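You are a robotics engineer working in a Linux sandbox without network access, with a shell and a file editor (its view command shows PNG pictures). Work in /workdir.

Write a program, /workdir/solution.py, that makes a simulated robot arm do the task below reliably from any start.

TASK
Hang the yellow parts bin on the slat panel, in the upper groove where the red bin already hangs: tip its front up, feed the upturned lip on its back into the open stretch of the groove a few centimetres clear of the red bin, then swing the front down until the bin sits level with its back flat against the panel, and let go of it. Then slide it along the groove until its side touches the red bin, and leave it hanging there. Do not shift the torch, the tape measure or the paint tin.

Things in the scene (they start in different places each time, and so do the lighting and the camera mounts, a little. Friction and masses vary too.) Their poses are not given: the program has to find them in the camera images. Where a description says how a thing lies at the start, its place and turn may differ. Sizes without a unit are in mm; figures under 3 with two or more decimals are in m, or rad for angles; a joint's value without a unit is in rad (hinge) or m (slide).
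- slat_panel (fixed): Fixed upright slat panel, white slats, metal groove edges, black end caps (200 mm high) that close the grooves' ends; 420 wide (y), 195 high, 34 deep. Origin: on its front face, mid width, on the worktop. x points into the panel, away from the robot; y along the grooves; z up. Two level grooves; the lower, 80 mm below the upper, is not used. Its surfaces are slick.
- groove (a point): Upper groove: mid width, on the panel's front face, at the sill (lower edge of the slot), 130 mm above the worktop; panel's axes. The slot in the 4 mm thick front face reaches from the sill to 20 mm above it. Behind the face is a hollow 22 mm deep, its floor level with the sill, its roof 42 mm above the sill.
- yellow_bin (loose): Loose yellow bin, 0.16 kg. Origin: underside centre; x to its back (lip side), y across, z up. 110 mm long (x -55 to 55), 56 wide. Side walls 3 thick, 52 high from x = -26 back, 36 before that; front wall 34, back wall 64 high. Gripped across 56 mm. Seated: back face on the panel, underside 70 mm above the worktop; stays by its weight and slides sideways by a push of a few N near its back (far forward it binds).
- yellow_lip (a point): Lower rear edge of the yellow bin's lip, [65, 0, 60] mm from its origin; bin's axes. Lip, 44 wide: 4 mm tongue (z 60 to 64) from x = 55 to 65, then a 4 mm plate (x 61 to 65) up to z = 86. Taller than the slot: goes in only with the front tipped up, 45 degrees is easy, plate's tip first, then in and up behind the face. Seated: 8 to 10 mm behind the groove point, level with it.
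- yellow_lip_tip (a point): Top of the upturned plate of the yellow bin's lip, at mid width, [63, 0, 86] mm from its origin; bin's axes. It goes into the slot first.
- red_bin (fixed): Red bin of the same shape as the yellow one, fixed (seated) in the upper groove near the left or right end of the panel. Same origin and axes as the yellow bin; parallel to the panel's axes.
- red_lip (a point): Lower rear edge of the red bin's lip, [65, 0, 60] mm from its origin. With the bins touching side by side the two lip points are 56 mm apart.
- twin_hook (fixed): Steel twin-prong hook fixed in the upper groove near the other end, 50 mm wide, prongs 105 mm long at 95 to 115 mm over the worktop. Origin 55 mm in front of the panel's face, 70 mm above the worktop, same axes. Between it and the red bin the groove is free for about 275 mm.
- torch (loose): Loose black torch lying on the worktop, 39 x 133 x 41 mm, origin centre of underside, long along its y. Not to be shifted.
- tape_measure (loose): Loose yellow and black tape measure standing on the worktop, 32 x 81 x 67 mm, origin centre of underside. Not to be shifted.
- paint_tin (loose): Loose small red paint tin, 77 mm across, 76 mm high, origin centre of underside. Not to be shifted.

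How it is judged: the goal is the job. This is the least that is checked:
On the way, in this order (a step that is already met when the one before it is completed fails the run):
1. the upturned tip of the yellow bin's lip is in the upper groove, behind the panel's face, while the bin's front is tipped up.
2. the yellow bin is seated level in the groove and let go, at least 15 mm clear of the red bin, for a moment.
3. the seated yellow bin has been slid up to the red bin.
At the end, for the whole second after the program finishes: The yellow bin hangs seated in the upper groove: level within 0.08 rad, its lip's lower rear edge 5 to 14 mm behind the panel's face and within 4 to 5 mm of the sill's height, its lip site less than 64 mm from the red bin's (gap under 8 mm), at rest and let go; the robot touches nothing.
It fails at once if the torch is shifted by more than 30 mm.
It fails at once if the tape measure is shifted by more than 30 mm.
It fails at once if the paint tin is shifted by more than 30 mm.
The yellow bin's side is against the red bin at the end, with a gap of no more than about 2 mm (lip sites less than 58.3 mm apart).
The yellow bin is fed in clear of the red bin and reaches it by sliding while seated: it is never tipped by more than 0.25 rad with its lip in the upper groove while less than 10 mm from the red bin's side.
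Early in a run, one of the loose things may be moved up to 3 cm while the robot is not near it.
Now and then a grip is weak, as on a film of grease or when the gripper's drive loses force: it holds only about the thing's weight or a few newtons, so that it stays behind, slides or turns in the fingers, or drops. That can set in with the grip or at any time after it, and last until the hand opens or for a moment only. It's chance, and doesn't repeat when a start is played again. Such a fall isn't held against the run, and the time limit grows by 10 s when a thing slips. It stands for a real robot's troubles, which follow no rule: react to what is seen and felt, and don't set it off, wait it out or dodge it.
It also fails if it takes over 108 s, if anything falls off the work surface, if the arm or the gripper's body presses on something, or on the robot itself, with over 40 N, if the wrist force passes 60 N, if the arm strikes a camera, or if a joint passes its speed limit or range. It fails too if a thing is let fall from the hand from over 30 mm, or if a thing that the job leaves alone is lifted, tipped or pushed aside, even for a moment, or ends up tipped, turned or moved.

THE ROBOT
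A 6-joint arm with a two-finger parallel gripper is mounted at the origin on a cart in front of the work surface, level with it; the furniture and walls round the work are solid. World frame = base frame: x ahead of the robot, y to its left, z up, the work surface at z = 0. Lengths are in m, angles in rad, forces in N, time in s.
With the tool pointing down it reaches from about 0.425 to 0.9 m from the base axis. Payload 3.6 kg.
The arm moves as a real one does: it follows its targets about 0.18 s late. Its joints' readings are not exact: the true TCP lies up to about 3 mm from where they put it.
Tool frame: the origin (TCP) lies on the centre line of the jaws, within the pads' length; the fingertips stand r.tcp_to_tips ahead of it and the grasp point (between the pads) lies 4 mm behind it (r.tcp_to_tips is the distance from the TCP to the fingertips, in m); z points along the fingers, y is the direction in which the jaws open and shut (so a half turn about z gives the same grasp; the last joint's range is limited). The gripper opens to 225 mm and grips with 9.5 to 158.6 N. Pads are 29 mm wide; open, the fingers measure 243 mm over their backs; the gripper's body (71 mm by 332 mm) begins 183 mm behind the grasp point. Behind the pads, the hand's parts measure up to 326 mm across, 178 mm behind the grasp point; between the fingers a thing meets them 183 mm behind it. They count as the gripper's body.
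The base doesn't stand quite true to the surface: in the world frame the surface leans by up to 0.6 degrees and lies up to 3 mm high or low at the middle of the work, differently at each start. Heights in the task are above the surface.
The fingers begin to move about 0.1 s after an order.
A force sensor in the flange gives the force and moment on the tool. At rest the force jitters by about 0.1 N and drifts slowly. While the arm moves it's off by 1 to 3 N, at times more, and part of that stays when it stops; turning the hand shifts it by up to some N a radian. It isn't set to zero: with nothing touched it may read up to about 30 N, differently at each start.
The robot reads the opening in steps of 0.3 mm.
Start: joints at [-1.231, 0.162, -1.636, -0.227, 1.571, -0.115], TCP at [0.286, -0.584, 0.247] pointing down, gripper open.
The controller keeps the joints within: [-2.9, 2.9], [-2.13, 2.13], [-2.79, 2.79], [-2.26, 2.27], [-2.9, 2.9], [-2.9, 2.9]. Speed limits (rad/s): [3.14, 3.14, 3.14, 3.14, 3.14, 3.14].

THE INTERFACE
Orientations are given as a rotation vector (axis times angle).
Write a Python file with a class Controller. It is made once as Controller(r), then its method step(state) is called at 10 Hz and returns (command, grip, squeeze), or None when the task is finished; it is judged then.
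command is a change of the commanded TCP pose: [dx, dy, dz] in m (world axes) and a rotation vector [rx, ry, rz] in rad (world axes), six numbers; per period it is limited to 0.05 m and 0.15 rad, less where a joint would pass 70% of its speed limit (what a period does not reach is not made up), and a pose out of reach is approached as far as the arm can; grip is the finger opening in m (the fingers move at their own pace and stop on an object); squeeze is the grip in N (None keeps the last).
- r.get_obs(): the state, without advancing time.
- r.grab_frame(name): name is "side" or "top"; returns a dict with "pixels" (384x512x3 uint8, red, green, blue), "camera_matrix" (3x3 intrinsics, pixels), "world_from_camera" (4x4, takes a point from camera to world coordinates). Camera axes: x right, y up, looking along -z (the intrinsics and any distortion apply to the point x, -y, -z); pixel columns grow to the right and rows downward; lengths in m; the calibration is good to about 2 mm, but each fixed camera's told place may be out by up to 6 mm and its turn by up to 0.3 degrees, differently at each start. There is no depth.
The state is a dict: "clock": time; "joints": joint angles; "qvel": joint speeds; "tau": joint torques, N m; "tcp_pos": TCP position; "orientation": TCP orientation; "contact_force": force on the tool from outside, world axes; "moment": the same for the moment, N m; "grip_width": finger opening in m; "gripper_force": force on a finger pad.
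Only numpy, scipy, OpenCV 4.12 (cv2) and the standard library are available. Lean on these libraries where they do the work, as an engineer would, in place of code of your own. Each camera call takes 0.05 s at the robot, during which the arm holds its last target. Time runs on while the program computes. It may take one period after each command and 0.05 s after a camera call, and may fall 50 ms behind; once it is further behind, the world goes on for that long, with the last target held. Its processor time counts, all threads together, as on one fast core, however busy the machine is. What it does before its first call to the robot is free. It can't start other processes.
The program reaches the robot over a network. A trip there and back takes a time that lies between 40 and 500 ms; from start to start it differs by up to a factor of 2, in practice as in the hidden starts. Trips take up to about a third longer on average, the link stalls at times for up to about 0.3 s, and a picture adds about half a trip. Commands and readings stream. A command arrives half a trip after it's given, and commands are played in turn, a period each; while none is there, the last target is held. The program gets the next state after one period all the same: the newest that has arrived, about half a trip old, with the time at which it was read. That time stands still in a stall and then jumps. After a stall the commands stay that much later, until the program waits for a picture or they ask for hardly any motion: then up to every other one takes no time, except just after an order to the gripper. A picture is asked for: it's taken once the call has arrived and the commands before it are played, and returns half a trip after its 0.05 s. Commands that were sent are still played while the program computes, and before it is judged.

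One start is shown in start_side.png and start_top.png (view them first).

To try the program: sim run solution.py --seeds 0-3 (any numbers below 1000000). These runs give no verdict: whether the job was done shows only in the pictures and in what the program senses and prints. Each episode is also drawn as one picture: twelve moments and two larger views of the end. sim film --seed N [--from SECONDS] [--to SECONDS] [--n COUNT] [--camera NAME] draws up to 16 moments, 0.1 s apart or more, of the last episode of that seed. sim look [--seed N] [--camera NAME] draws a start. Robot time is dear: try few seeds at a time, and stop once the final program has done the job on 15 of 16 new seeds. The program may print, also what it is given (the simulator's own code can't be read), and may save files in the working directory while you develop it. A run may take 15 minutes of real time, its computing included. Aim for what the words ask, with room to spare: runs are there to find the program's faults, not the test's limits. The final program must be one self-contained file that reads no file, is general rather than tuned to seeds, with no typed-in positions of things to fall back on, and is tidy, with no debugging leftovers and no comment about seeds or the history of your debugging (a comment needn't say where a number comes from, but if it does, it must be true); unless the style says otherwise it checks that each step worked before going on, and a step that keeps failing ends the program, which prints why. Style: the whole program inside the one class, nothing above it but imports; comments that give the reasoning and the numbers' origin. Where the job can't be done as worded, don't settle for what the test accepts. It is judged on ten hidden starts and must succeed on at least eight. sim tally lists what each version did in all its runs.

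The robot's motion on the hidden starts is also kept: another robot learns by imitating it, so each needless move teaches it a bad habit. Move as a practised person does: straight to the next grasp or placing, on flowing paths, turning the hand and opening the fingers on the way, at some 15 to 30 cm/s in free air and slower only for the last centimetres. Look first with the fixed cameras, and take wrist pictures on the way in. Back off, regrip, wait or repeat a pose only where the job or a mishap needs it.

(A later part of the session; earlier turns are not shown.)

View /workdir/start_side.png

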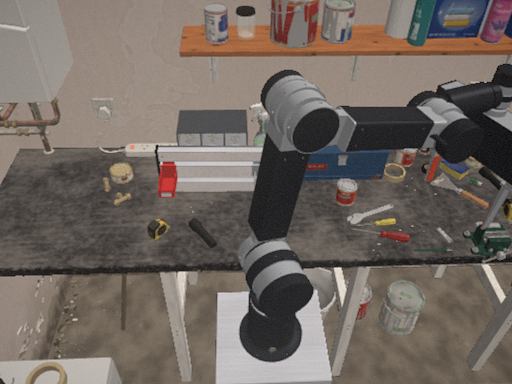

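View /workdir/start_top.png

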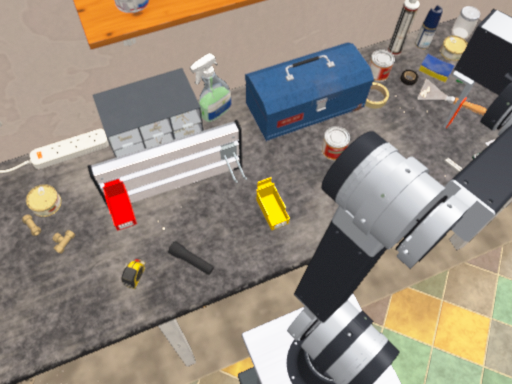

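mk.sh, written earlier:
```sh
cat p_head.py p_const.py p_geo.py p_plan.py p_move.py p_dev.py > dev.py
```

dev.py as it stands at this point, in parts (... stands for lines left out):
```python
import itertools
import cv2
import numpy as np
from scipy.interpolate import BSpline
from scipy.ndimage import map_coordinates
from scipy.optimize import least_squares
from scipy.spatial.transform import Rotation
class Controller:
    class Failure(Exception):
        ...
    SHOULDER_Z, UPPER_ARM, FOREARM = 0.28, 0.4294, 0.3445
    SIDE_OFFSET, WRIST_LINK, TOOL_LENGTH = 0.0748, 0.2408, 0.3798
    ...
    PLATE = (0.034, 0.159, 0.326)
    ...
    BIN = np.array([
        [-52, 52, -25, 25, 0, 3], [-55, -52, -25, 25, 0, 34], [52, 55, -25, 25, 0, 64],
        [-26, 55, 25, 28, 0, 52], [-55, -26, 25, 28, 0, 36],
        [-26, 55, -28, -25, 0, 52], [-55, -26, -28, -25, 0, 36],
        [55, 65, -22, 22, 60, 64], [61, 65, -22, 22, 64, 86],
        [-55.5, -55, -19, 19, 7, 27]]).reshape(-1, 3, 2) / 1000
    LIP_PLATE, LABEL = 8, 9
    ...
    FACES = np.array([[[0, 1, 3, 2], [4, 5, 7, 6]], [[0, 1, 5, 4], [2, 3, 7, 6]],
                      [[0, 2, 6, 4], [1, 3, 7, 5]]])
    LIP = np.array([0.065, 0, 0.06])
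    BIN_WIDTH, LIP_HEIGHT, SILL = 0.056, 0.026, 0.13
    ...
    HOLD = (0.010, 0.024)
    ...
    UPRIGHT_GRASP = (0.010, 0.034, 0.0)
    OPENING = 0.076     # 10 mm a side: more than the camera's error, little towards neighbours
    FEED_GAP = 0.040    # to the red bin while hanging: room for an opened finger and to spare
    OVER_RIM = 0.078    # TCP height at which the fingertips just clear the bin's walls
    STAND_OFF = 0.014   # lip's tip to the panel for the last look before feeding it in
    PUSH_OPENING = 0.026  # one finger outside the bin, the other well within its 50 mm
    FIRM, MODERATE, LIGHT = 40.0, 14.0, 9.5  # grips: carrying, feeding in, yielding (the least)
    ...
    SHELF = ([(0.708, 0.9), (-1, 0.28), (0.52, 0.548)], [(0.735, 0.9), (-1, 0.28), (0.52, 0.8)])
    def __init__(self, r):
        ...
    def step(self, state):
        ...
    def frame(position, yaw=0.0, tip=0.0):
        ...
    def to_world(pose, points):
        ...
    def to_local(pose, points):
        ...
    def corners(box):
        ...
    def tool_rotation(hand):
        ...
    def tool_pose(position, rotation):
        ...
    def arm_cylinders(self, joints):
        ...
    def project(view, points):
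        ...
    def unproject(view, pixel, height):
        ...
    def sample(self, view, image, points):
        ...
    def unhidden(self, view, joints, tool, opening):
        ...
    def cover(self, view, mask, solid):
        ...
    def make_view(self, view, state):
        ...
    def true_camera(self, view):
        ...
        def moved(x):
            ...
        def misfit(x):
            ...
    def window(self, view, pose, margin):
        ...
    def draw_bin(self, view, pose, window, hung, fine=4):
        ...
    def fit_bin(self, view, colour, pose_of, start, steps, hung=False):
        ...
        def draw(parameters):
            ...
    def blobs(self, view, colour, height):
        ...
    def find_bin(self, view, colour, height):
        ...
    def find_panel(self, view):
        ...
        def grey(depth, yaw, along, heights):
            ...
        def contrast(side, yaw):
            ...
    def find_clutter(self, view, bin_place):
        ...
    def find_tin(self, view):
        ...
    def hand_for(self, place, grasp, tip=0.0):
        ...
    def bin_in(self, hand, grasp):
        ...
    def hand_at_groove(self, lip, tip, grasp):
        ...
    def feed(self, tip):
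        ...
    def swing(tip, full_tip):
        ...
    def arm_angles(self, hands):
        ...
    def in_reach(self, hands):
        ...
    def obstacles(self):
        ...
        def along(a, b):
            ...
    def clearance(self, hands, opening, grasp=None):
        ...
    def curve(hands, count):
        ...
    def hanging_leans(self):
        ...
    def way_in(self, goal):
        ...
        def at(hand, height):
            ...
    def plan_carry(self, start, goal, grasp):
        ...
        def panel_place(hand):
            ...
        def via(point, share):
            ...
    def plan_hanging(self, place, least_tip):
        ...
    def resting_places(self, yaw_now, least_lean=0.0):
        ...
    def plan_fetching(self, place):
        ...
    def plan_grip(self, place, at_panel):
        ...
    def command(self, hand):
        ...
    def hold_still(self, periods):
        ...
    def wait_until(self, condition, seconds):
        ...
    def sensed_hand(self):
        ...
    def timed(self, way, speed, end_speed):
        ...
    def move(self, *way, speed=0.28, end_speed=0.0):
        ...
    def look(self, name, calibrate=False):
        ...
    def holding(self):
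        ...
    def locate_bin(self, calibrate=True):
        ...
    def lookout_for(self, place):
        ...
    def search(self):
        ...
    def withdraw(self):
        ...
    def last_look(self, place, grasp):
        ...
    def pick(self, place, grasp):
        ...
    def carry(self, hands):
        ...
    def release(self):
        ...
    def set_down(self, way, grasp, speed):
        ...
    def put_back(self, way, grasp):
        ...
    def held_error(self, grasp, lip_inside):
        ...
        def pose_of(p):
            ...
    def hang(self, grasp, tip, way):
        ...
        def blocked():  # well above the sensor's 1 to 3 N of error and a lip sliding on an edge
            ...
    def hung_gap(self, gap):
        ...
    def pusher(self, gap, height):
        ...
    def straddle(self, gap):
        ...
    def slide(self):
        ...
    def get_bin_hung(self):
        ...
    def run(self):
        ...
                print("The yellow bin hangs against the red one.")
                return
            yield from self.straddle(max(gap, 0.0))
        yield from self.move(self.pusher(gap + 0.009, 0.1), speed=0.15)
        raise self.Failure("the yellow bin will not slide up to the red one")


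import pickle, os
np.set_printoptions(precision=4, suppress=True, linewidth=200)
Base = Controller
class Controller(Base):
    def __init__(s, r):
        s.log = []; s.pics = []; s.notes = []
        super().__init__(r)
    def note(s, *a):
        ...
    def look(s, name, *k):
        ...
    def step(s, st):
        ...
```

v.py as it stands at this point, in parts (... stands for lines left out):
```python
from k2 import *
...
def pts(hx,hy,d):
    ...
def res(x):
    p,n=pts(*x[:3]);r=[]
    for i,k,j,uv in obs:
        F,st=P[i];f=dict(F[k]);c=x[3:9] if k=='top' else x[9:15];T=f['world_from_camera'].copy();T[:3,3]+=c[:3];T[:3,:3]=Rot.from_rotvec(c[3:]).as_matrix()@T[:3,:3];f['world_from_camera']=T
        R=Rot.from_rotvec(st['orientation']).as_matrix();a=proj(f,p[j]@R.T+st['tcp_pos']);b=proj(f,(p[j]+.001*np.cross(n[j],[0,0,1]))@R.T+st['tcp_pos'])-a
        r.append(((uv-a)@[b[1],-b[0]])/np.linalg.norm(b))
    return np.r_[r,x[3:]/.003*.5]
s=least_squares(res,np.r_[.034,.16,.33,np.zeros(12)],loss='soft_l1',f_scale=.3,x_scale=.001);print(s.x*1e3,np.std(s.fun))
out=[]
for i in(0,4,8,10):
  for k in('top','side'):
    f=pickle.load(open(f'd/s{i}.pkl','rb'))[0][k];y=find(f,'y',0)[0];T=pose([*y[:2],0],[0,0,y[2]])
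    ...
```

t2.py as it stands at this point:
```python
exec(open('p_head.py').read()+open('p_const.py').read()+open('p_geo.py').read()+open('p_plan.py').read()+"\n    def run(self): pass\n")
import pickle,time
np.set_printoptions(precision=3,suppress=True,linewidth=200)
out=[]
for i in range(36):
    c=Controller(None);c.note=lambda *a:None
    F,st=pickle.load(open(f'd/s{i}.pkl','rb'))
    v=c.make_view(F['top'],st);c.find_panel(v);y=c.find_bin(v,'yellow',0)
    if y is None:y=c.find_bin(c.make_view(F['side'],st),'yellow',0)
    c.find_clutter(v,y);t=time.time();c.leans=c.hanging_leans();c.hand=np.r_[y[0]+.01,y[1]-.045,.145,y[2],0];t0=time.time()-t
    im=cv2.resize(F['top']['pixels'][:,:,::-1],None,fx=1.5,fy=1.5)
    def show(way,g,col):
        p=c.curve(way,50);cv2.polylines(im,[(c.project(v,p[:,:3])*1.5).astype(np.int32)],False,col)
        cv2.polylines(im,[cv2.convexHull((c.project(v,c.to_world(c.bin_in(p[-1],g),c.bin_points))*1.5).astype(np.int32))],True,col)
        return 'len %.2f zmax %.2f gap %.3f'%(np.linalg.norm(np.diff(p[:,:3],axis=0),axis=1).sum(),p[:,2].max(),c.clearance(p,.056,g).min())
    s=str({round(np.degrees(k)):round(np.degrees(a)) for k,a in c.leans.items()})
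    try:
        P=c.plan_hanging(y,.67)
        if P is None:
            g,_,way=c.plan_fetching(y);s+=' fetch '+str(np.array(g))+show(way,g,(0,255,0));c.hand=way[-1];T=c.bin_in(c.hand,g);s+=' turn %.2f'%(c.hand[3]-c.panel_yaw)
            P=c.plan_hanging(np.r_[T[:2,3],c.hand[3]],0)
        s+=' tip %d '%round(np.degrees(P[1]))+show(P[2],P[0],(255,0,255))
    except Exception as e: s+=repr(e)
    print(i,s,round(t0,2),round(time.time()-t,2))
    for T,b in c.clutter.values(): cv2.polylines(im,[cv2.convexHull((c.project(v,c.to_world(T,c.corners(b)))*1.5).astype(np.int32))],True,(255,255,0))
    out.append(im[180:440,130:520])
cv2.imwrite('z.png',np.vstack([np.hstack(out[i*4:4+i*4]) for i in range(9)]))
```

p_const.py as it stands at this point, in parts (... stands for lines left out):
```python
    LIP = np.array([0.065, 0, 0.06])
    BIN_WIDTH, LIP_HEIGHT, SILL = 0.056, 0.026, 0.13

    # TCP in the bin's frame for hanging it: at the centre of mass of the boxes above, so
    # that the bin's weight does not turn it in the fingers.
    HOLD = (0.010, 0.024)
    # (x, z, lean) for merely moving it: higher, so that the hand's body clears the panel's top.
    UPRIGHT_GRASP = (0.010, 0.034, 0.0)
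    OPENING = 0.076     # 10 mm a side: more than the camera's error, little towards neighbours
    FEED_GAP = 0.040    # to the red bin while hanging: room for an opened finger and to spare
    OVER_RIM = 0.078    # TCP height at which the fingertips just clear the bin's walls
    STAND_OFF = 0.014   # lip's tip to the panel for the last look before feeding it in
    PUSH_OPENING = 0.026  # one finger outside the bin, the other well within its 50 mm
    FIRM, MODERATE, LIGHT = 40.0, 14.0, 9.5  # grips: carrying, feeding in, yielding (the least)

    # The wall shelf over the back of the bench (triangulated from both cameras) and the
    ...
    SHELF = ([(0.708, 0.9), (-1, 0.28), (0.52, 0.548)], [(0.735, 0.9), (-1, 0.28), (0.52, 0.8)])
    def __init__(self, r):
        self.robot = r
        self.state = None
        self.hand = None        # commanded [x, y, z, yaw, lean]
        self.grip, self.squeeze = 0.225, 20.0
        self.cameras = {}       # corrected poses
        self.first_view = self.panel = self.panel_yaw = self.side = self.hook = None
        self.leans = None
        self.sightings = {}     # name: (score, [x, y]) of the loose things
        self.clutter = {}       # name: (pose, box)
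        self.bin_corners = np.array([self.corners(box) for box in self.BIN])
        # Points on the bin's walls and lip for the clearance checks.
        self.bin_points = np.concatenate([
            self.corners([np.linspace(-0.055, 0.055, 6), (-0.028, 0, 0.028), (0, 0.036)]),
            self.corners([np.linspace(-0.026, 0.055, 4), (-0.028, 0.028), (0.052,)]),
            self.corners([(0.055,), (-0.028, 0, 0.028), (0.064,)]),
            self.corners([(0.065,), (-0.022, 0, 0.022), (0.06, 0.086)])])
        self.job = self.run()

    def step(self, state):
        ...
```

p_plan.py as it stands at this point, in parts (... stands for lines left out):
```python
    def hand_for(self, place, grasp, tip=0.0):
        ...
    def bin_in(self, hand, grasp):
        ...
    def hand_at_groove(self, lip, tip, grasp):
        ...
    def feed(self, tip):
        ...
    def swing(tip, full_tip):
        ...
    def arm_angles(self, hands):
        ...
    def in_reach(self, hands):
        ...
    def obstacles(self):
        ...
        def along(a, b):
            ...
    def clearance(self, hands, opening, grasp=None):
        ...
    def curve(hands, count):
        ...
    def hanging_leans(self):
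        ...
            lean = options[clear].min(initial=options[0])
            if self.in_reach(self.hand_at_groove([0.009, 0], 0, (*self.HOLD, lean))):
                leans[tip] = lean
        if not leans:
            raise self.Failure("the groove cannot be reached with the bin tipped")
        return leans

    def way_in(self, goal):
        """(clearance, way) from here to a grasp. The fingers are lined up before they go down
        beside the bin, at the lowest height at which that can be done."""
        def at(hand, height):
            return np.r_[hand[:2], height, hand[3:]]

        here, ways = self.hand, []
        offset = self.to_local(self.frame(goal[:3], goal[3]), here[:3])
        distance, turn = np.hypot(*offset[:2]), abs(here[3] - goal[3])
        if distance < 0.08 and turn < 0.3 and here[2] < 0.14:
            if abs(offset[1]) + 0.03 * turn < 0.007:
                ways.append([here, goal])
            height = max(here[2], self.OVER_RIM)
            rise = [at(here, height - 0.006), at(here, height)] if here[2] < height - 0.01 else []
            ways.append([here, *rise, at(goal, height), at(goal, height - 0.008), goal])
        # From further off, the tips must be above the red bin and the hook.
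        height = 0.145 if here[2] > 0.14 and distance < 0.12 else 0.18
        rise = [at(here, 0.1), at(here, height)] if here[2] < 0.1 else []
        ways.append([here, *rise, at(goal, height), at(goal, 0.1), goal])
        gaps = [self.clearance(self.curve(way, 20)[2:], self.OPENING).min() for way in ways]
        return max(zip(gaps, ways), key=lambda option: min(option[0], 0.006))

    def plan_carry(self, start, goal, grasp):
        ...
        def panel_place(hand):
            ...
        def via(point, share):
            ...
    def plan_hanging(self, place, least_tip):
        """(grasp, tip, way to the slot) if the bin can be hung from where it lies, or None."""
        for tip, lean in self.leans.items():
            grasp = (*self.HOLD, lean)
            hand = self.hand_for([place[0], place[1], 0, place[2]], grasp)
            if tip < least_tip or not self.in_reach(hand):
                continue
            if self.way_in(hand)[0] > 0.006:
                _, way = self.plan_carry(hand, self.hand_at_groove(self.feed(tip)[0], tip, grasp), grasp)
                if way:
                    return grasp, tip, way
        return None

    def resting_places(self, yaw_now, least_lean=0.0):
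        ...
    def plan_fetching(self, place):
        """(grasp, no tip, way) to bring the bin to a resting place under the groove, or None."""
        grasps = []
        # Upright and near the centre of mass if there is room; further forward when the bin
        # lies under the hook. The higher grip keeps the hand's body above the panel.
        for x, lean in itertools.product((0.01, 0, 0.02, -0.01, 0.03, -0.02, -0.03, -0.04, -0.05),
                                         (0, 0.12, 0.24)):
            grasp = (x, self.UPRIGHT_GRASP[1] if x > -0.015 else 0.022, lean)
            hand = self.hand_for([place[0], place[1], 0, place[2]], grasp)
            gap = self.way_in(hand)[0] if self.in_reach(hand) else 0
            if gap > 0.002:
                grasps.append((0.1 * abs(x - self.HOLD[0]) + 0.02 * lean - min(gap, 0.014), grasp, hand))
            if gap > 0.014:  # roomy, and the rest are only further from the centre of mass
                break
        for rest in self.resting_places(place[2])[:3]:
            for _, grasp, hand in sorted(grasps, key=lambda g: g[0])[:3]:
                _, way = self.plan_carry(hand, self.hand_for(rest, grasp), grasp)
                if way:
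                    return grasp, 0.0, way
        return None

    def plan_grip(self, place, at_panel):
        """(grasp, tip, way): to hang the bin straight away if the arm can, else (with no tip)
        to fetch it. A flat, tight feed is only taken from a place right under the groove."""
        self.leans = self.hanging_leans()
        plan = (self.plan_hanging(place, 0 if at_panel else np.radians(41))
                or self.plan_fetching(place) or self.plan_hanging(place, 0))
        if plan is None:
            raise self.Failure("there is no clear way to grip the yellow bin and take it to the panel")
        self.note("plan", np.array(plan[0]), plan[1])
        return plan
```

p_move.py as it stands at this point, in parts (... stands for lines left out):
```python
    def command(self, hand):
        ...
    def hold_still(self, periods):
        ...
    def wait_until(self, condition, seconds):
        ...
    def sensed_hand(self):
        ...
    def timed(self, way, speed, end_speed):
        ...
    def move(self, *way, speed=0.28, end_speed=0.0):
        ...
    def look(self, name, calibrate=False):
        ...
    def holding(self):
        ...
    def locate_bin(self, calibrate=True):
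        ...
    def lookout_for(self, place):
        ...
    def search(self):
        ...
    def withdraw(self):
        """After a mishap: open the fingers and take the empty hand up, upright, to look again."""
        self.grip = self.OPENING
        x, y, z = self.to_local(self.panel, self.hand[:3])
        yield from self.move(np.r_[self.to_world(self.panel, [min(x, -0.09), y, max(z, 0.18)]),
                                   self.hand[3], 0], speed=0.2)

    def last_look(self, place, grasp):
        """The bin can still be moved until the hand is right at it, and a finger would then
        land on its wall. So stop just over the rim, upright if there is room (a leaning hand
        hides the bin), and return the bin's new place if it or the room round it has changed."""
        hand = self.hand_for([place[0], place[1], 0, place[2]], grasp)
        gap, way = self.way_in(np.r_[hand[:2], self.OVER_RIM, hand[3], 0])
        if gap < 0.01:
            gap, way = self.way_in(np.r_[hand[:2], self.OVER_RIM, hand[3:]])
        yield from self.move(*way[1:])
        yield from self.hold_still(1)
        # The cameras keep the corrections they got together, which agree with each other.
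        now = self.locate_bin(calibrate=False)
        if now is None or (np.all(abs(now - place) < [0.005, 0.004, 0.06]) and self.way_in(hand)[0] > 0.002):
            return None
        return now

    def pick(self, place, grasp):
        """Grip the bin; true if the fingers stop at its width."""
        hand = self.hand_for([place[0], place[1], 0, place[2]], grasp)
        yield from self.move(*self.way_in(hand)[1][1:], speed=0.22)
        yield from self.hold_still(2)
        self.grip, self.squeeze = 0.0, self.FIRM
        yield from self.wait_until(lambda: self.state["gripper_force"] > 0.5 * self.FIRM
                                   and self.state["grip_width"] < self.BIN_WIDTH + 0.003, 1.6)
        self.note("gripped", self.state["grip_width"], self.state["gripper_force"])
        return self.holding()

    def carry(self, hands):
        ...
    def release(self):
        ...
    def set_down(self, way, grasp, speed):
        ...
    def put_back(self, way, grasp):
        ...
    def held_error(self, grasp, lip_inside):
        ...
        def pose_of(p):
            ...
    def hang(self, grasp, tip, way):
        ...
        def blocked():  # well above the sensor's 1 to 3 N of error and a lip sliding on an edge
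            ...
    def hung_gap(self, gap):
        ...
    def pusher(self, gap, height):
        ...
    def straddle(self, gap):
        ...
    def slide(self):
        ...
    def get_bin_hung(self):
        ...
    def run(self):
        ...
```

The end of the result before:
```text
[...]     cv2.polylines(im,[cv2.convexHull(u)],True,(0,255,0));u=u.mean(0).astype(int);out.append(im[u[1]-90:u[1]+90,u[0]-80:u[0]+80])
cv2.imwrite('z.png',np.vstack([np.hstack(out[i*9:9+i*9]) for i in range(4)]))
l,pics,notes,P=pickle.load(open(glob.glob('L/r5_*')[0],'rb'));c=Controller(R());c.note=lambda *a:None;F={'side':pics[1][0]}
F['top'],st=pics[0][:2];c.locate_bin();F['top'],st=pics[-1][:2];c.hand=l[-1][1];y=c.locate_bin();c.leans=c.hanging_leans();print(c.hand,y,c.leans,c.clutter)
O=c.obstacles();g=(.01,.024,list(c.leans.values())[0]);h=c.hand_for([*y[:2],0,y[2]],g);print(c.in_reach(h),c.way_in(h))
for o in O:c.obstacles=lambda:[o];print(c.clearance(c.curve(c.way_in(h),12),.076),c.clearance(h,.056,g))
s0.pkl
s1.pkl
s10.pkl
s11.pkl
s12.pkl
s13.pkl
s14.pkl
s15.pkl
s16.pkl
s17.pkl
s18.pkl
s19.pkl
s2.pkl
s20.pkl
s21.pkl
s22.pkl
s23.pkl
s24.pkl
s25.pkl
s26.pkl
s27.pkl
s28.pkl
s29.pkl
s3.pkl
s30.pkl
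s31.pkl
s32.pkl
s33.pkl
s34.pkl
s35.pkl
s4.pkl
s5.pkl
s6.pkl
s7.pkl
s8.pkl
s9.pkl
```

```bash
cd /workdir; sh mk.sh; cat > t8.py <<'E'
exec(open('dev.py').read().split('import pickle, os')[0])
import pickle,time
class R:
    def grab_frame(s,n): return F[n]
    def get_obs(s): return st
for i in range(36):
    F,st=pickle.load(open(f'd/s{i}.pkl','rb'));c=Controller(R());N=[];c.note=lambda *a:N.append(a)
    y=c.locate_bin()
    if y is None: print(i,'no bin');continue
    c.hand=c.lookout_for(y);t=time.time()
    try:
        P=c.plan_grip(y,False);p=c.curve(P[2],40);g=c.clearance(p,.056,P[0])
        s=(np.round(P[0],3),round(P[1],2),g[:,0].min().round(3),g.min().round(3),g.min(1).argmin(),list(c.clutter))
    except Exception as e:s=e
    print(i,s,{k:round(float(v[0]),2) for k,v in c.sightings.items()},round(time.time()-t,2))
E
python3 t8.py; sim run dev.py --seeds 36
```

```text
0 (array([0.01 , 0.034, 0.   ]), 0.0, np.float64(0.038), np.float64(0.016), np.int64(0), ['tape', 'torch', 'tin']) {'tin': 114.44, 'torch': 0.44} 0.12
1 (array([0.01 , 0.034, 0.   ]), 0.0, np.float64(0.076), np.float64(0.016), np.int64(0), ['tape', 'torch', 'tin']) {'tin': 132.34, 'torch': 0.54} 0.12
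2 (array([0.01 , 0.034, 0.   ]), 0.0, np.float64(0.093), np.float64(0.016), np.int64(0), ['tape', 'torch', 'tin']) {'tin': 135.9, 'torch': 0.48} 0.11
3 (array([0.01 , 0.034, 0.   ]), 0.0, np.float64(0.016), np.float64(0.015), np.int64(4), ['tape', 'torch', 'tin']) {'tin': 114.65, 'torch': 0.45} 0.15
4 (array([0.01 , 0.034, 0.   ]), 0.0, np.float64(0.019), np.float64(0.016), np.int64(0), ['tape', 'torch', 'tin']) {'tin': 121.88, 'torch': 0.49} 0.12
5 (array([0.01 , 0.034, 0.   ]), 0.0, np.float64(0.041), np.float64(0.01), np.int64(4), ['tape', 'torch', 'tin']) {'tin': 128.3, 'torch': 0.46} 0.49
6 (array([-0.05 ,  0.022,  0.   ]), 0.0, np.float64(0.029), np.float64(0.009), np.int64(2), ['tape', 'torch', 'tin']) {'tin': 102.31, 'torch': 0.41} 0.52
7 (array([0.01 , 0.024, 0.506]), np.float64(0.73), np.float64(0.017), np.float64(0.011), np.int64(1), ['tape', 'torch', 'tin']) {'tin': 134.92, 'torch': 0.42} 0.08
8 (array([0.01 , 0.034, 0.   ]), 0.0, np.float64(0.086), np.float64(0.015), np.int64(3), ['tape', 'torch', 'tin']) {'tin': 112.54, 'torch': 0.47} 0.19
9 (array([0.01 , 0.034, 0.   ]), 0.0, np.float64(0.017), np.float64(0.016), np.int64(0), ['tape', 'torch', 'tin']) {'tin': 122.37, 'torch': 0.51} 0.14
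10 (array([0.01 , 0.034, 0.   ]), 0.0, np.float64(0.094), np.float64(0.016), np.int64(0), ['tape', 'torch', 'tin']) {'tin': 98.17, 'torch': 0.42} 0.1
11 (array([0.01 , 0.034, 0.   ]), 0.0, np.float64(0.031), np.float64(0.016), np.int64(0), ['tape', 'torch', 'tin']) {'tin': 98.41, 'torch': 0.57} 0.16
12 (array([0.01 , 0.034, 0.   ]), 0.0, np.float64(0.086), np.float64(0.015), np.int64(4), ['tape', 'torch', 'tin']) {'tin': 105.87, 'torch': 0.44} 0.1
13 (array([0.01 , 0.034, 0.   ]), 0.0, np.float64(0.09), np.float64(0.016), np.int64(0), ['tape', 'torch', 'tin']) {'tin': 130.49, 'torch': 0.46} 0.12
14 (array([0.01 , 0.034, 0.   ]), 0.0, np.float64(0.073), np.float64(0.016), np.int64(0), ['tape', 'torch', 'tin']) {'tin': 127.85, 'torch': 0.42} 0.12
15 (array([0.01 , 0.034, 0.   ]), 0.0, np.float64(0.036), np.float64(0.016), np.int64(0), ['tape', 'torch', 'tin']) {'tin': 116.24, 'torch': 0.36} 0.13
16 (array([0.01 , 0.034, 0.   ]), 0.0, np.float64(0.076), np.float64(0.016), np.int64(0), ['tape', 'torch', 'tin']) {'tin': 119.84, 'torch': 0.4} 0.12
17 (array([0.01 , 0.024, 0.524]), np.float64(0.73), np.float64(0.081), np.float64(0.013), np.int64(1), ['tape', 'torch', 'tin']) {'tin': 138.17, 'torch': 0.51} 0.08
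18 (array([0.01 , 0.034, 0.   ]), 0.0, np.float64(0.009), np.float64(0.005), np.int64(2), ['tape', 'torch', 'tin']) {'tin': 105.6, 'torch': 0.45} 0.59
19 (array([0.   , 0.034, 0.   ]), 0.0, np.float64(0.012), np.float64(0.011), np.int64(2), ['tape', 'torch', 'tin']) {'tin': 106.7, 'torch': 0.4} 0.49
20 (array([0.01 , 0.034, 0.   ]), 0.0, np.float64(0.025), np.float64(0.016), np.int64(0), ['tape', 'torch', 'tin']) {'tin': 103.69, 'torch': 0.45} 0.17
21 (array([-0.02 ,  0.022,  0.   ]), 0.0, np.float64(0.009), np.float64(0.005), np.int64(2), ['tape', 'torch', 'tin']) {'tin': 105.0, 'torch': 0.5} 0.39
22 (array([0.01 , 0.034, 0.   ]), 0.0, np.float64(0.054), np.float64(0.016), np.int64(0), ['tape', 'torch', 'tin']) {'tin': 139.22, 'torch': 0.41} 0.24
23 (array([0.01 , 0.034, 0.   ]), 0.0, np.float64(0.053), np.float64(0.016), np.int64(0), ['tape', 'torch', 'tin']) {'tin': 98.45, 'torch': 0.44} 0.11
24 (array([0.01 , 0.034, 0.   ]), 0.0, np.float64(0.018), np.float64(0.016), np.int64(0), ['tape', 'torch', 'tin']) {'tin': 128.03, 'torch': 0.47} 0.11
25 (array([0.01 , 0.034, 0.   ]), 0.0, np.float64(0.034), np.float64(0.016), np.int64(0), ['tape', 'torch', 'tin']) {'tin': 120.45, 'torch': 0.41} 0.15
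26 (array([-0.02 ,  0.022,  0.   ]), 0.0, np.float64(0.009), np.float64(0.004), np.int64(0), ['tape', 'torch', 'tin']) {'tin': 118.78, 'torch': 0.42} 0.43
27 (array([0.01 , 0.034, 0.   ]), 0.0, np.float64(0.048), np.float64(0.016), np.int64(0), ['tape', 'torch', 'tin']) {'tin': 117.07, 'torch': 0.52} 0.11
28 (array([0.01 , 0.034, 0.   ]), 0.0, np.float64(0.021), np.float64(0.016), np.int64(0), ['tape', 'torch', 'tin']) {'tin': 117.44, 'torch': 0.5} 0.19
29 (array([0.01 , 0.024, 0.524]), np.float64(0.79), np.float64(0.04), np.float64(0.011), np.int64(1), ['tape', 'torch', 'tin']) {'tin': 114.68, 'torch': 0.46} 0.08
30 there is no clear way to grip the yellow bin and take it to the panel {'tin': 106.08, 'torch': 0.52} 0.18
31 (array([0.01 , 0.034, 0.   ]), 0.0, np.float64(0.04), np.float64(0.016), np.int64(0), ['tape', 'torch', 'tin']) {'tin': 129.06, 'torch': 0.52} 0.11
32 (array([0.01 , 0.034, 0.   ]), 0.0, np.float64(0.021), np.float64(0.015), np.int64(3), ['tape', 'torch', 'tin']) {'tin': 119.65, 'torch': 0.45} 0.14
33 (array([0.01 , 0.034, 0.   ]), 0.0, np.float64(0.074), np.float64(0.013), np.int64(4), ['tape', 'torch', 'tin']) {'tin': 118.85, 'torch': 0.35} 0.36
34 (array([0.01 , 0.024, 0.471]), np.float64(0.73), np.float64(0.051), np.float64(0.014), np.int64(0), ['tape', 'torch', 'tin']) {'tin': 115.45, 'torch': 0.48} 0.09
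35 (array([0.01 , 0.034, 0.   ]), 0.0, np.float64(0.034), np.float64(0.016), np.int64(0), ['tape', 'torch', 'tin']) {'tin': 137.05, 'torch': 0.37} 0.13
seed 36: ran (28.98 s, 1.16 s of it while the program computed)
  peaks (forces smoothed over 0.04 s; joint_speed as a share of its limit): {'wrist_N': 10.01, 'joint_speed': 0.44}
  printed:
    0.2 panel [ 0.5809 -0.0417] -0.0334 1 0.33
    0.2 find yellow [ 0.4207 -0.1575 -0.4737] 0.9918 0.9507 [281, 1339]
    0.6 tin 104.6949 0.548 -0.372
    3.5 panel [ 0.58   -0.0371] -0.0308 1 0.33
    3.5 find yellow [ 0.42   -0.1534 -0.4716] 1.0 0.9462 [269, 1345]
    3.5 plan [0.01  0.034 0.   ] 0.0
    5.5 panel [ 0.58   -0.0371] -0.0308 1 0.33
    5.5 find yellow [0.426  0.3198 2.612 ] 1.0 0.1426 [460, 493]
    5.5 find yellow [ 0.421  -0.1753 -0.4523] 0.0263 0.7879 [14, 27]
    6.0 find yellow [ 0.4216 -0.1749 -0.4635] 0.8052 0.9244 [87, 482]
    6.0 tin 57.6636 0.464 -0.168
    6.0 plan [0.01  0.034 0.   ] 0.0
    8.0 gripped 0.056 40.047
    11.8 panel [ 0.581  -0.0386] -0.031 1 0.33
    11.8 find yellow [ 0.5003  0.0764 -0.6301] 0.6304 0.9365 [180, 683]
    11.8 plan [0.01   0.024  0.4014] 0.733
    14.1 gripped 0.056 39.5428
    16.5 held [-0.0025  0.0006  0.0057] 0.8089 0.9162
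    18.7 held [ 0.003   0.0002 -0.0355] 0.6731 0.9286
    18.7 force [-0.1937 -0.0215 -0.0622]
    24.3 hung -0.001 0.041 0.329 0.8882
    26.0 red True 0.003
    27.6 hung -0.001 0.0013 0.5573 0.9261
    The yellow bin hangs against the red one.
    log 24_1105
seed 36 drawn, picture: /workdir/pics/film_73_36.png
1 run
```

```bash
cd /workdir; cat > t9.py <<'E'
exec(open('dev.py').read().split('import pickle, os')[0])
import pickle,time
np.set_printoptions(precision=3,suppress=True,linewidth=200)
class R:
    def grab_frame(s,n): return F[n]
    def get_obs(s): return st
F,st=pickle.load(open(f'd/s30.pkl','rb'));c=Controller(R());N=[];c.note=lambda *a:N.append(a)
y=c.locate_bin();c.hand=c.lookout_for(y);c.leans=c.hanging_leans();print(y,c.to_local(c.panel,[*y[:2],0]),c.side,c.hook,c.panel_yaw,c.leans)
print(c.resting_places(y[2]))
for x in (0.03,.01,-.01,-.03,-.04,-.05):
  for lean in (0,.12,.24):
    g=(x,.034 if x>-.015 else .022,lean);h=c.hand_for([*y[:2],0,y[2]],g);gap,w=c.way_in(h)
    print(g,c.in_reach(h),c.clearance(c.curve(w,20)[2:],.076).min(1),c.clearance(h,.056,g)[:,0])
im=cv2.resize(F['top']['pixels'][100:300,130:350,::-1],None,fx=4,fy=4,interpolation=cv2.INTER_CUBIC);cv2.imwrite('z.png',im)
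E
python3 t9.py
```

View /workdir/z.png

```text
[ 0.424 -0.034  0.432] [-0.102 -0.263  0.   ] -1 0.327 0.039038954988413935 {np.float64(0.7853981633974483): np.float64(0.3141592653589793), np.float64(0.7330382858376184): np.float64(0.2617993877991494), np.float64(0.6806784082777885): np.float64(0.20943951023931956), np.float64(0.6283185307179586): np.float64(0.15707963267948966), np.float64(0.5759586531581288): np.float64(0.08726646259971647)}
[array([0.443, 0.04 , 0.   , 0.039]), array([0.439, 0.06 , 0.   , 0.189]), array([0.442, 0.06 , 0.   , 0.039])]
(0.03, 0.034, 0) True [ 0.016  0.099 -0.001  0.187  0.099  0.13   0.165  0.191] [0.016 0.099 0.013 0.187 0.109 0.141 0.222 0.242]
(0.03, 0.034, 0.12) True [ 0.021  0.108 -0.003  0.195  0.099  0.13   0.181  0.207] [0.021 0.108 0.009 0.195 0.109 0.135 0.247 0.269]
(0.03, 0.034, 0.24) False [ 0.032  0.118 -0.004  0.201  0.099  0.127  0.194  0.221] [0.032 0.118 0.005 0.201 0.109 0.127 0.277 0.3  ]
(0.01, 0.034, 0) True [ 0.018  0.105 -0.007  0.192  0.097  0.129  0.174  0.201] [0.018 0.105 0.006 0.192 0.107 0.141 0.235 0.256]
(0.01, 0.034, 0.12) True [ 0.03   0.116 -0.008  0.2    0.097  0.129  0.187  0.214] [0.03  0.116 0.002 0.2   0.107 0.135 0.261 0.283]
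(0.01, 0.034, 0.24) False [ 0.049  0.129 -0.008  0.207  0.097  0.127  0.201  0.227] [ 0.034  0.129 -0.     0.207  0.107  0.127  0.292  0.315]
(-0.01, 0.034, 0) True [ 0.027  0.113 -0.005  0.197  0.095  0.128  0.181  0.208] [ 0.027  0.113 -0.     0.197  0.105  0.14   0.249  0.27 ]
(-0.01, 0.034, 0.12) True [ 0.047  0.128 -0.006  0.206  0.095  0.128  0.194  0.221] [0.034 0.128 0.005 0.206 0.105 0.135 0.276 0.299]
(-0.01, 0.034, 0.24) False [ 0.068  0.143 -0.008  0.215  0.095  0.128  0.207  0.234] [0.034 0.143 0.001 0.215 0.105 0.129 0.307 0.331]
(-0.03, 0.022, 0) True [ 0.041  0.117 -0.009  0.195  0.093  0.127  0.188  0.215] [0.034 0.117 0.002 0.195 0.103 0.128 0.271 0.292]
(-0.03, 0.022, 0.12) False [ 0.063  0.134 -0.009  0.206  0.093  0.125  0.201  0.228] [0.034 0.134 0.001 0.206 0.103 0.125 0.298 0.32 ]
(-0.03, 0.022, 0.24) False [ 0.075  0.151 -0.009  0.217  0.093  0.124  0.214  0.241] [0.034 0.151 0.007 0.217 0.103 0.124 0.329 0.352]
(-0.04, 0.022, 0) True [ 0.051  0.124 -0.006  0.199  0.092  0.126  0.191  0.218] [0.034 0.124 0.001 0.199 0.102 0.129 0.278 0.299]
(-0.04, 0.022, 0.12) False [ 0.073  0.142 -0.005  0.211  0.092  0.126  0.204  0.231] [0.034 0.142 0.009 0.211 0.102 0.128 0.305 0.328]
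(-0.04, 0.022, 0.24) False [ 0.078  0.159 -0.006  0.223  0.092  0.126  0.218  0.244] [0.034 0.159 0.017 0.223 0.102 0.128 0.337 0.36 ]
(-0.05, 0.022, 0) True [ 0.061  0.131 -0.001  0.203  0.092  0.126  0.195  0.221] [0.034 0.131 0.01  0.203 0.102 0.129 0.285 0.307]
(-0.05, 0.022, 0.12) False [0.082 0.149 0.    0.216 0.092 0.126 0.208 0.235] [0.034 0.149 0.018 0.216 0.102 0.131 0.313 0.336]
(-0.05, 0.022, 0.24) False [0.082 0.168 0.001 0.228 0.092 0.126 0.221 0.248] [0.034 0.168 0.026 0.228 0.102 0.132 0.345 0.368]
```

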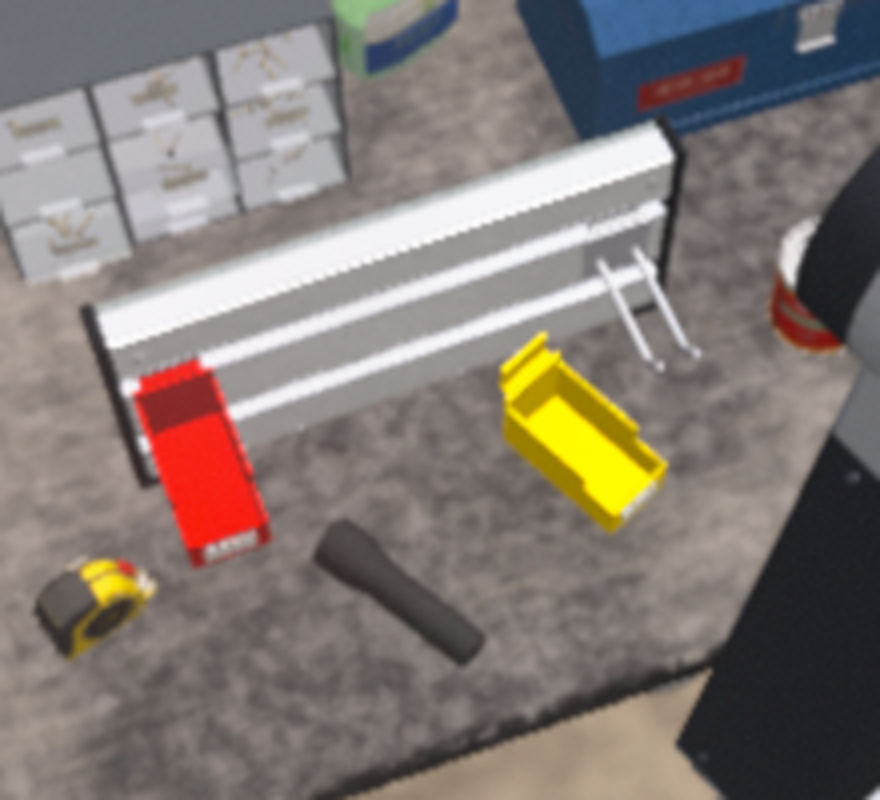

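```bash
cd /workdir; python3 - <<'E'
def sub(f,a,b):
    s=open(f).read(); assert s.count(a)==1,(f,a,s.count(a)); open(f,'w').write(s.replace(a,b))
sub('p_const.py','''    FEED_GAP =''','''    TIGHT_OPENING = 0.066  # 5 mm a side, for a bin right beside something
    FEED_GAP =''')
sub('p_const.py','''        self.leans = None
''','''        self.leans = None
        self.opening = self.OPENING  # for the planned grasp
''')
sub('p_plan.py','if abs(offset[1]) + 0.03 * turn < 0.007:','if abs(offset[1]) + 0.03 * turn < 0.7 * self.finger_play():')
sub('p_plan.py','self.clearance(self.curve(way, 20)[2:], self.OPENING)','self.clearance(self.curve(way, 20)[2:], self.opening)')
sub('p_plan.py','''    def way_in(self, goal):''','''    def finger_play(self):
        return (self.opening - self.BIN_WIDTH) / 2

    def way_in(self, goal):''')
sub('p_plan.py','''        plan = (self.plan_hanging(place, 0 if at_panel else np.radians(41))
                or self.plan_fetching(place) or self.plan_hanging(place, 0))
        if plan is None:
            raise self.Failure("there is no clear way to grip the yellow bin and take it to the panel")
        self.note("plan", np.array(plan[0]), plan[1])
        return plan
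''','''        for opening in (self.OPENING, self.TIGHT_OPENING):
            self.opening = opening
            plan = (self.plan_hanging(place, 0 if at_panel else np.radians(41))
                    or self.plan_fetching(place) or self.plan_hanging(place, 0))
            if plan:
                self.note("plan", np.array(plan[0]), plan[1], opening)
                return plan
        raise self.Failure("there is no clear way to grip the yellow bin and take it to the panel")
''')
sub('p_move.py','''look again."""
        self.grip = self.OPENING
''','''look again."""
        self.grip = self.opening
''')
sub('p_move.py','''        hand = self.hand_for([place[0], place[1], 0, place[2]], grasp)
        gap, way =''','''        hand = self.hand_for([place[0], place[1], 0, place[2]], grasp)
        self.grip = self.opening
        gap, way =''')
sub('p_move.py','''        if now is None or (np.all(abs(now - place) < [0.005, 0.004, 0.06]) and self.way_in(hand)[0] > 0.002):
            return None
        return now
''','''        if now is None:
            return None
        unmoved = np.all(abs(now - place) < [0.005, 0.4 * self.finger_play(), 0.06])
        return None if unmoved and self.way_in(hand)[0] > 0.002 else now
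''')
sub('p_move.py','''        yield from self.move(*self.way_in(hand)[1][1:], speed=0.22)
''','''        self.grip = self.opening
        yield from self.move(*self.way_in(hand)[1][1:], speed=0.22)
''')
E
sh mk.sh; cat > t10.py <<'E'
exec(open('dev.py').read().split('import pickle, os')[0])
import pickle,time
from multiprocessing import Pool
np.set_printoptions(precision=3,suppress=True,linewidth=200)
def f(i):
    F,st=pickle.load(open(f'd/s{i}.pkl','rb'))
    class R:
        def grab_frame(s,n): return F[n]
        def get_obs(s): return st
    c=Controller(R());c.note=lambda *a:None;y0=c.locate_bin();rng=np.random.default_rng(i);out=[]
    for k in range(7):
        a=rng.uniform(0,6.3);y=y0+(k>0)*rng.uniform(.015,.03)*np.array([np.cos(a),np.sin(a),0])
        c.hand=c.lookout_for(y);t=time.time()
        try: P=c.plan_grip(y,False);out.append(('T' if c.opening<.07 else '.' if not P[1] else 'd')+'%.1f'%(time.time()-t))
        except c.Failure: out.append('FAIL%s%.2f'%(c.to_local(c.panel,[*y[:2],0])[:2],y[2]))
    return i,out
for i,o in Pool(4).map(f,range(36)):print(i,*o)
E
OMP_NUM_THREADS=1 python3 t10.py
```

```text
0 .0.1 .0.1 .0.1 .0.1 .0.1 .0.1 .0.1
1 .0.1 .0.1 .0.1 .0.1 .0.1 .0.1 .0.1
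2 .0.1 .0.1 .0.1 .0.1 .0.1 .0.1 .0.1
3 .0.2 .0.2 .0.2 .0.2 .0.2 .0.2 .0.2
4 .0.1 .0.1 .0.1 .0.1 .0.1 .0.1 .0.1
5 .0.5 .0.5 d0.1 .0.5 d0.1 .0.6 .0.5
6 .0.6 .0.6 FAIL[-0.087 -0.396]-0.15 .0.5 .0.5 FAIL[-0.085 -0.385]-0.15 FAIL[-0.082 -0.392]-0.15
7 d0.1 .0.4 .0.1 .0.2 .0.4 .0.1 .0.1
8 .0.2 .0.2 .0.2 .0.2 .0.2 .0.2 .0.2
9 .0.2 .0.2 .0.1 .0.1 .0.2 .0.1 .0.1
10 .0.1 .0.1 .0.1 .0.1 .0.1 .0.1 .0.1
11 .0.2 .0.2 .0.4 .0.2 .0.2 .0.2 .0.2
12 .0.1 .0.1 .0.1 .0.1 .0.1 .0.1 .0.1
13 .0.1 .0.1 .0.1 .0.1 .0.1 .0.1 .0.1
14 .0.1 .0.1 .0.1 .0.1 .0.1 .0.1 .0.1
15 .0.1 .0.1 .0.1 .0.1 .0.1 .0.1 .0.1
16 .0.1 .0.1 .0.1 .0.1 .0.1 .0.1 .0.1
17 d0.1 d0.1 .0.1 .0.1 d0.1 .0.1 d0.1
18 .0.6 .0.7 .0.6 .0.6 .0.7 .0.7 .0.7
19 .0.6 .0.7 .0.6 .0.3 .0.6 .0.4 .0.6
20 .0.2 .0.2 .0.2 .0.2 .0.2 .0.2 .0.2
21 .0.5 .0.4 d0.1 .0.4 .0.5 .0.5 .0.4
22 .0.3 .0.3 .0.2 .0.3 .0.3 .0.2 .0.2
23 .0.1 .0.1 .0.1 .0.1 .0.1 .0.1 .0.1
24 .0.1 .0.1 .0.1 .0.1 .0.1 .0.1 .0.1
25 .0.2 .0.2 .0.2 .0.2 .0.2 .0.2 .0.2
26 .0.5 .0.4 .0.5 .0.4 .0.4 .0.4 .0.5
27 .0.1 .0.1 .0.1 .0.1 .0.1 .0.1 .0.1
28 .0.2 .0.2 .0.2 .0.2 .0.2 .0.2 .0.2
29 d0.1 d0.1 d0.1 d0.1 d0.1 d0.1 d0.1
30 FAIL[-0.102 -0.263]0.43 .0.2 .0.2 .0.2 .0.2 .0.2 FAIL[-0.086 -0.275]0.43
31 .0.1 .0.1 .0.1 .0.1 .0.1 .0.1 .0.1
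32 .0.1 .0.1 .0.1 .0.1 .0.1 .0.1 .0.1
33 .0.4 .0.4 .0.4 .0.4 .0.4 .0.4 .0.4
34 d0.1 d0.1 d0.1 d0.1 d0.1 d0.1 d0.1
35 .0.1 .0.3 .0.1 .0.1 .0.3 .0.1 .0.1
```

```bash
cd /workdir; cat > t9.py <<'E'
exec(open('dev.py').read().split('import pickle, os')[0])
import pickle,time
np.set_printoptions(precision=3,suppress=True,linewidth=200)
class R:
    def grab_frame(s,n): return F[n]
    def get_obs(s): return st
for i,loc in ((30,None),(30,(-.086,-.275)),(6,(-.087,-.396))):
  F,st=pickle.load(open(f'd/s{i}.pkl','rb'));c=Controller(R());N=[];c.note=lambda *a:N.append(a)
  y=c.locate_bin()
  if loc: y[:2]=c.to_world(c.panel,[*loc,0])[:2]
  c.hand=c.lookout_for(y);c.leans=c.hanging_leans();print(y,c.to_local(c.panel,[*y[:2],0]),c.side,c.hook,c.panel_yaw)
  rs=c.resting_places(y[2]);print(rs);c.opening=.066
  for x in (0.03,.02,.01,-.01,-.03,-.04,-.05):
    for lean in (0,.12,.24):
      g=(x,.034 if x>-.015 else .022,lean);h=c.hand_for([*y[:2],0,y[2]],g);gap,w=c.way_in(h)
      if c.in_reach(h):print(g,c.clearance(c.curve(w,20)[2:],.066).min(1),c.clearance(h,.056,g)[:,0],[round(c.plan_carry(h,c.hand_for(r,g),g)[0],2) for r in rs[:3]])
E
python3 t9.py
```

```text
[ 0.424 -0.034  0.432] [-0.102 -0.263  0.   ] -1 0.327 0.039038954988413935
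[array([0.443, 0.04 , 0.   , 0.039]), array([0.439, 0.06 , 0.   , 0.189]), array([0.442, 0.06 , 0.   , 0.039])]
(0.03, 0.034, 0) [0.016 0.099 0.    0.187 0.104 0.134 0.165 0.191] [0.016 0.099 0.013 0.187 0.109 0.141 0.222 0.242] [np.float64(0.17), np.float64(0.19), np.float64(0.18)]
(0.03, 0.034, 0.12) [0.021 0.108 0.001 0.195 0.104 0.134 0.181 0.207] [0.021 0.108 0.009 0.195 0.109 0.135 0.247 0.269] [np.float64(0.17), np.float64(0.19), np.float64(0.18)]
(0.02, 0.034, 0) [ 0.016  0.102 -0.001  0.189  0.103  0.134  0.171  0.197] [0.016 0.102 0.01  0.189 0.108 0.141 0.229 0.249] [np.float64(0.17), np.float64(0.19), np.float64(0.19)]
(0.02, 0.034, 0.12) [ 0.024  0.112 -0.003  0.197  0.103  0.133  0.184  0.211] [0.024 0.112 0.006 0.197 0.108 0.135 0.254 0.276] [np.float64(0.23), np.float64(0.26), np.float64(0.25)]
(0.01, 0.034, 0) [ 0.018  0.105 -0.003  0.192  0.102  0.133  0.174  0.201] [0.018 0.105 0.006 0.192 0.107 0.141 0.235 0.256] [np.float64(0.24), np.float64(0.26), np.float64(0.25)]
(0.01, 0.034, 0.12) [ 0.03   0.116 -0.003  0.2    0.102  0.133  0.187  0.214] [0.03  0.116 0.002 0.2   0.107 0.135 0.261 0.283] [np.float64(0.33), np.float64(0.35), np.float64(0.35)]
(-0.01, 0.034, 0) [ 0.027  0.113 -0.003  0.197  0.1    0.132  0.181  0.208] [ 0.027  0.113 -0.     0.197  0.105  0.14   0.249  0.27 ] [np.float64(0.37), np.float64(0.39), np.float64(0.39)]
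(-0.01, 0.034, 0.12) [ 0.047  0.128 -0.004  0.206  0.1    0.132  0.194  0.221] [0.034 0.128 0.005 0.206 0.105 0.135 0.276 0.299] [np.float64(0.25), np.float64(0.26), np.float64(0.27)]
(-0.03, 0.022, 0) [ 0.041  0.117 -0.006  0.195  0.098  0.128  0.188  0.215] [0.034 0.117 0.002 0.195 0.103 0.128 0.271 0.292] [np.float64(0.34), np.float64(0.34), np.float64(0.35)]
(-0.04, 0.022, 0) [ 0.051  0.124 -0.004  0.199  0.097  0.129  0.191  0.218] [0.034 0.124 0.001 0.199 0.102 0.129 0.278 0.299] [np.float64(0.35), np.float64(0.36), np.float64(0.37)]
(-0.05, 0.022, 0) [0.061 0.131 0.001 0.203 0.097 0.129 0.195 0.221] [0.034 0.131 0.01  0.203 0.102 0.129 0.285 0.307] [np.float64(0.17), np.float64(0.18), np.float64(0.21)]
[ 0.441 -0.045  0.432] [-0.086 -0.275  0.   ] -1 0.327 0.039038954988413935
[array([0.443, 0.04 , 0.   , 0.039]), array([0.439, 0.06 , 0.   , 0.189]), array([0.442, 0.06 , 0.   , 0.039])]
(0.03, 0.034, 0) [ 0.016  0.107 -0.007  0.194  0.123  0.122  0.149  0.175] [0.016 0.107 0.001 0.194 0.128 0.129 0.211 0.229] [np.float64(0.36), np.float64(0.38), np.float64(0.38)]
(0.03, 0.034, 0.12) [ 0.019  0.115 -0.008  0.202  0.123  0.121  0.164  0.191] [ 0.018  0.115 -0.003  0.202  0.128  0.128  0.234  0.255] [np.float64(0.45), np.float64(0.48), np.float64(0.47)]
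(0.03, 0.034, 0.24) [ 0.026  0.122 -0.012  0.209  0.122  0.121  0.177  0.204] [ 0.018  0.122 -0.007  0.209  0.127  0.126  0.264  0.285] [inf, inf, inf]
(0.02, 0.034, 0) [ 0.016  0.109 -0.009  0.197  0.122  0.121  0.154  0.181] [ 0.016  0.109 -0.003  0.197  0.127  0.128  0.217  0.236] [np.float64(0.46), np.float64(0.48), np.float64(0.48)]
(0.02, 0.034, 0.12) [ 0.02   0.117 -0.012  0.205  0.122  0.121  0.167  0.194] [ 0.018  0.117 -0.007  0.205  0.127  0.127  0.241  0.262] [np.float64(0.55), np.float64(0.57), np.float64(0.57)]
(0.01, 0.034, 0) [ 0.016  0.112 -0.012  0.199  0.121  0.121  0.158  0.184] [ 0.016  0.112 -0.007  0.199  0.126  0.126  0.223  0.243] [np.float64(0.56), np.float64(0.58), np.float64(0.58)]
(0.01, 0.034, 0.12) [ 0.025  0.121 -0.015  0.208  0.121  0.12   0.171  0.197] [ 0.018  0.121 -0.011  0.208  0.126  0.126  0.248  0.27 ] [np.float64(0.65), np.float64(0.67), np.float64(0.67)]
(-0.01, 0.034, 0) [ 0.021  0.118 -0.018  0.205  0.119  0.119  0.164  0.191] [ 0.018  0.118 -0.01   0.205  0.124  0.123  0.236  0.257] [np.float64(1.12), np.float64(1.16), np.float64(1.14)]
(-0.01, 0.034, 0.12) [ 0.04   0.13  -0.019  0.214  0.119  0.118  0.177  0.204] [ 0.018  0.13  -0.008  0.214  0.124  0.123  0.262  0.284] [np.float64(0.58), np.float64(0.59), np.float64(0.6)]
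(-0.03, 0.022, 0) [ 0.033  0.12  -0.016  0.203  0.117  0.116  0.171  0.198] [ 0.018  0.12  -0.011  0.203  0.122  0.121  0.258  0.278] [np.float64(0.66), np.float64(0.67), np.float64(0.68)]
(-0.04, 0.022, 0) [ 0.042  0.126 -0.018  0.206  0.116  0.114  0.174  0.201] [ 0.018  0.126 -0.015  0.206  0.121  0.119  0.265  0.286] [np.float64(0.75), np.float64(0.77), np.float64(0.77)]
(-0.05, 0.022, 0) [ 0.052  0.132 -0.01   0.21   0.115  0.113  0.178  0.205] [ 0.018  0.132 -0.007  0.21   0.12   0.118  0.272  0.293] [np.float64(0.54), np.float64(0.55), np.float64(0.56)]
[ 0.481 -0.012 -0.149] [-0.087 -0.396  0.   ] -1 0.333 -0.04086200644202819
[array([ 0.491,  0.154,  0.   , -0.491]), array([ 0.492,  0.194,  0.   , -0.341]), array([ 0.492,  0.193,  0.   , -0.491]), array([ 0.491,  0.174,  0.   , -0.341]), array([ 0.494,  0.193,  0.   , -0.641]), array([ 0.492,  0.174,  0.   , -0.491]), array([ 0.495,  0.193,  0.   , -0.041]), array([ 0.494,  0.173,  0.   , -0.641])]
(0.03, 0.034, 0) [ 0.016  0.218 -0.     0.189  0.201  0.134  0.149  0.175] [0.016 0.218 0.005 0.189 0.154 0.139 0.167 0.193] [np.float64(0.79), np.float64(0.84), np.float64(0.83)]
(0.03, 0.034, 0.12) [ 0.032  0.214 -0.001  0.181  0.194  0.134  0.166  0.193] [0.02  0.214 0.004 0.181 0.154 0.139 0.219 0.246] [np.float64(0.81), np.float64(0.85), np.float64(0.85)]
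(0.03, 0.034, 0.24) [ 0.036  0.209 -0.002  0.172  0.179  0.134  0.181  0.207] [0.02  0.209 0.003 0.172 0.154 0.138 0.268 0.29 ] [inf, inf, inf]
(0.02, 0.034, 0) [ 0.021  0.217 -0.001  0.187  0.193  0.138  0.156  0.182] [0.02  0.217 0.004 0.187 0.154 0.141 0.176 0.203] [np.float64(0.8), np.float64(0.84), np.float64(0.84)]
(0.02, 0.034, 0.12) [ 0.04   0.213 -0.002  0.18   0.19   0.137  0.17   0.197] [0.02  0.213 0.003 0.18  0.154 0.142 0.229 0.256] [np.float64(0.8), np.float64(0.84), np.float64(0.84)]
(0.02, 0.034, 0.24) [ 0.046  0.209 -0.003  0.172  0.176  0.137  0.184  0.211] [0.02  0.209 0.002 0.172 0.154 0.142 0.276 0.299] [inf, inf, inf]
(0.01, 0.034, 0) [ 0.028  0.216 -0.002  0.186  0.185  0.142  0.159  0.186] [0.02  0.216 0.003 0.186 0.154 0.142 0.186 0.213] [np.float64(0.78), np.float64(0.82), np.float64(0.82)]
(0.01, 0.034, 0.12) [ 0.049  0.212 -0.003  0.179  0.183  0.142  0.174  0.2  ] [0.02  0.212 0.002 0.179 0.154 0.146 0.239 0.265] [np.float64(0.78), np.float64(0.82), np.float64(0.82)]
(0.01, 0.034, 0.24) [ 0.056  0.209 -0.004  0.171  0.172  0.141  0.188  0.215] [0.02  0.209 0.    0.171 0.154 0.146 0.284 0.307] [inf, inf, inf]
(-0.01, 0.034, 0) [ 0.046  0.214 -0.004  0.184  0.168  0.143  0.167  0.193] [0.02  0.214 0.001 0.184 0.154 0.143 0.205 0.232] [np.float64(0.78), np.float64(0.85), np.float64(0.86)]
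(-0.01, 0.034, 0.12) [ 0.064  0.212 -0.004  0.177  0.167  0.148  0.181  0.208] [0.02  0.212 0.003 0.177 0.154 0.148 0.258 0.285] [np.float64(0.78), np.float64(0.86), np.float64(0.86)]
(-0.03, 0.022, 0) [ 0.063  0.209 -0.003  0.172  0.152  0.134  0.174  0.201] [0.02  0.209 0.002 0.172 0.154 0.134 0.227 0.254] [np.float64(0.79), np.float64(0.82), np.float64(0.83)]
(-0.03, 0.022, 0.12) [ 0.072  0.209 -0.004  0.166  0.15   0.141  0.188  0.215] [0.02  0.209 0.    0.166 0.153 0.141 0.28  0.306] [np.float64(0.78), np.float64(0.82), np.float64(0.82)]
(-0.04, 0.022, 0) [ 0.073  0.21  -0.004  0.171  0.144  0.135  0.178  0.204] [0.02  0.21  0.    0.171 0.147 0.135 0.237 0.263] [np.float64(0.77), np.float64(0.83), np.float64(0.81)]
(-0.04, 0.022, 0.12) [ 0.076  0.211 -0.004  0.165  0.142  0.144  0.192  0.219] [0.02  0.211 0.007 0.165 0.145 0.144 0.289 0.316] [np.float64(0.67), np.float64(0.83), np.float64(0.76)]
(-0.05, 0.022, 0) [ 0.08   0.211 -0.001  0.17   0.136  0.138  0.181  0.208] [0.02  0.211 0.008 0.17  0.139 0.138 0.247 0.273] [np.float64(0.83), np.float64(0.94), np.float64(0.91)]
```

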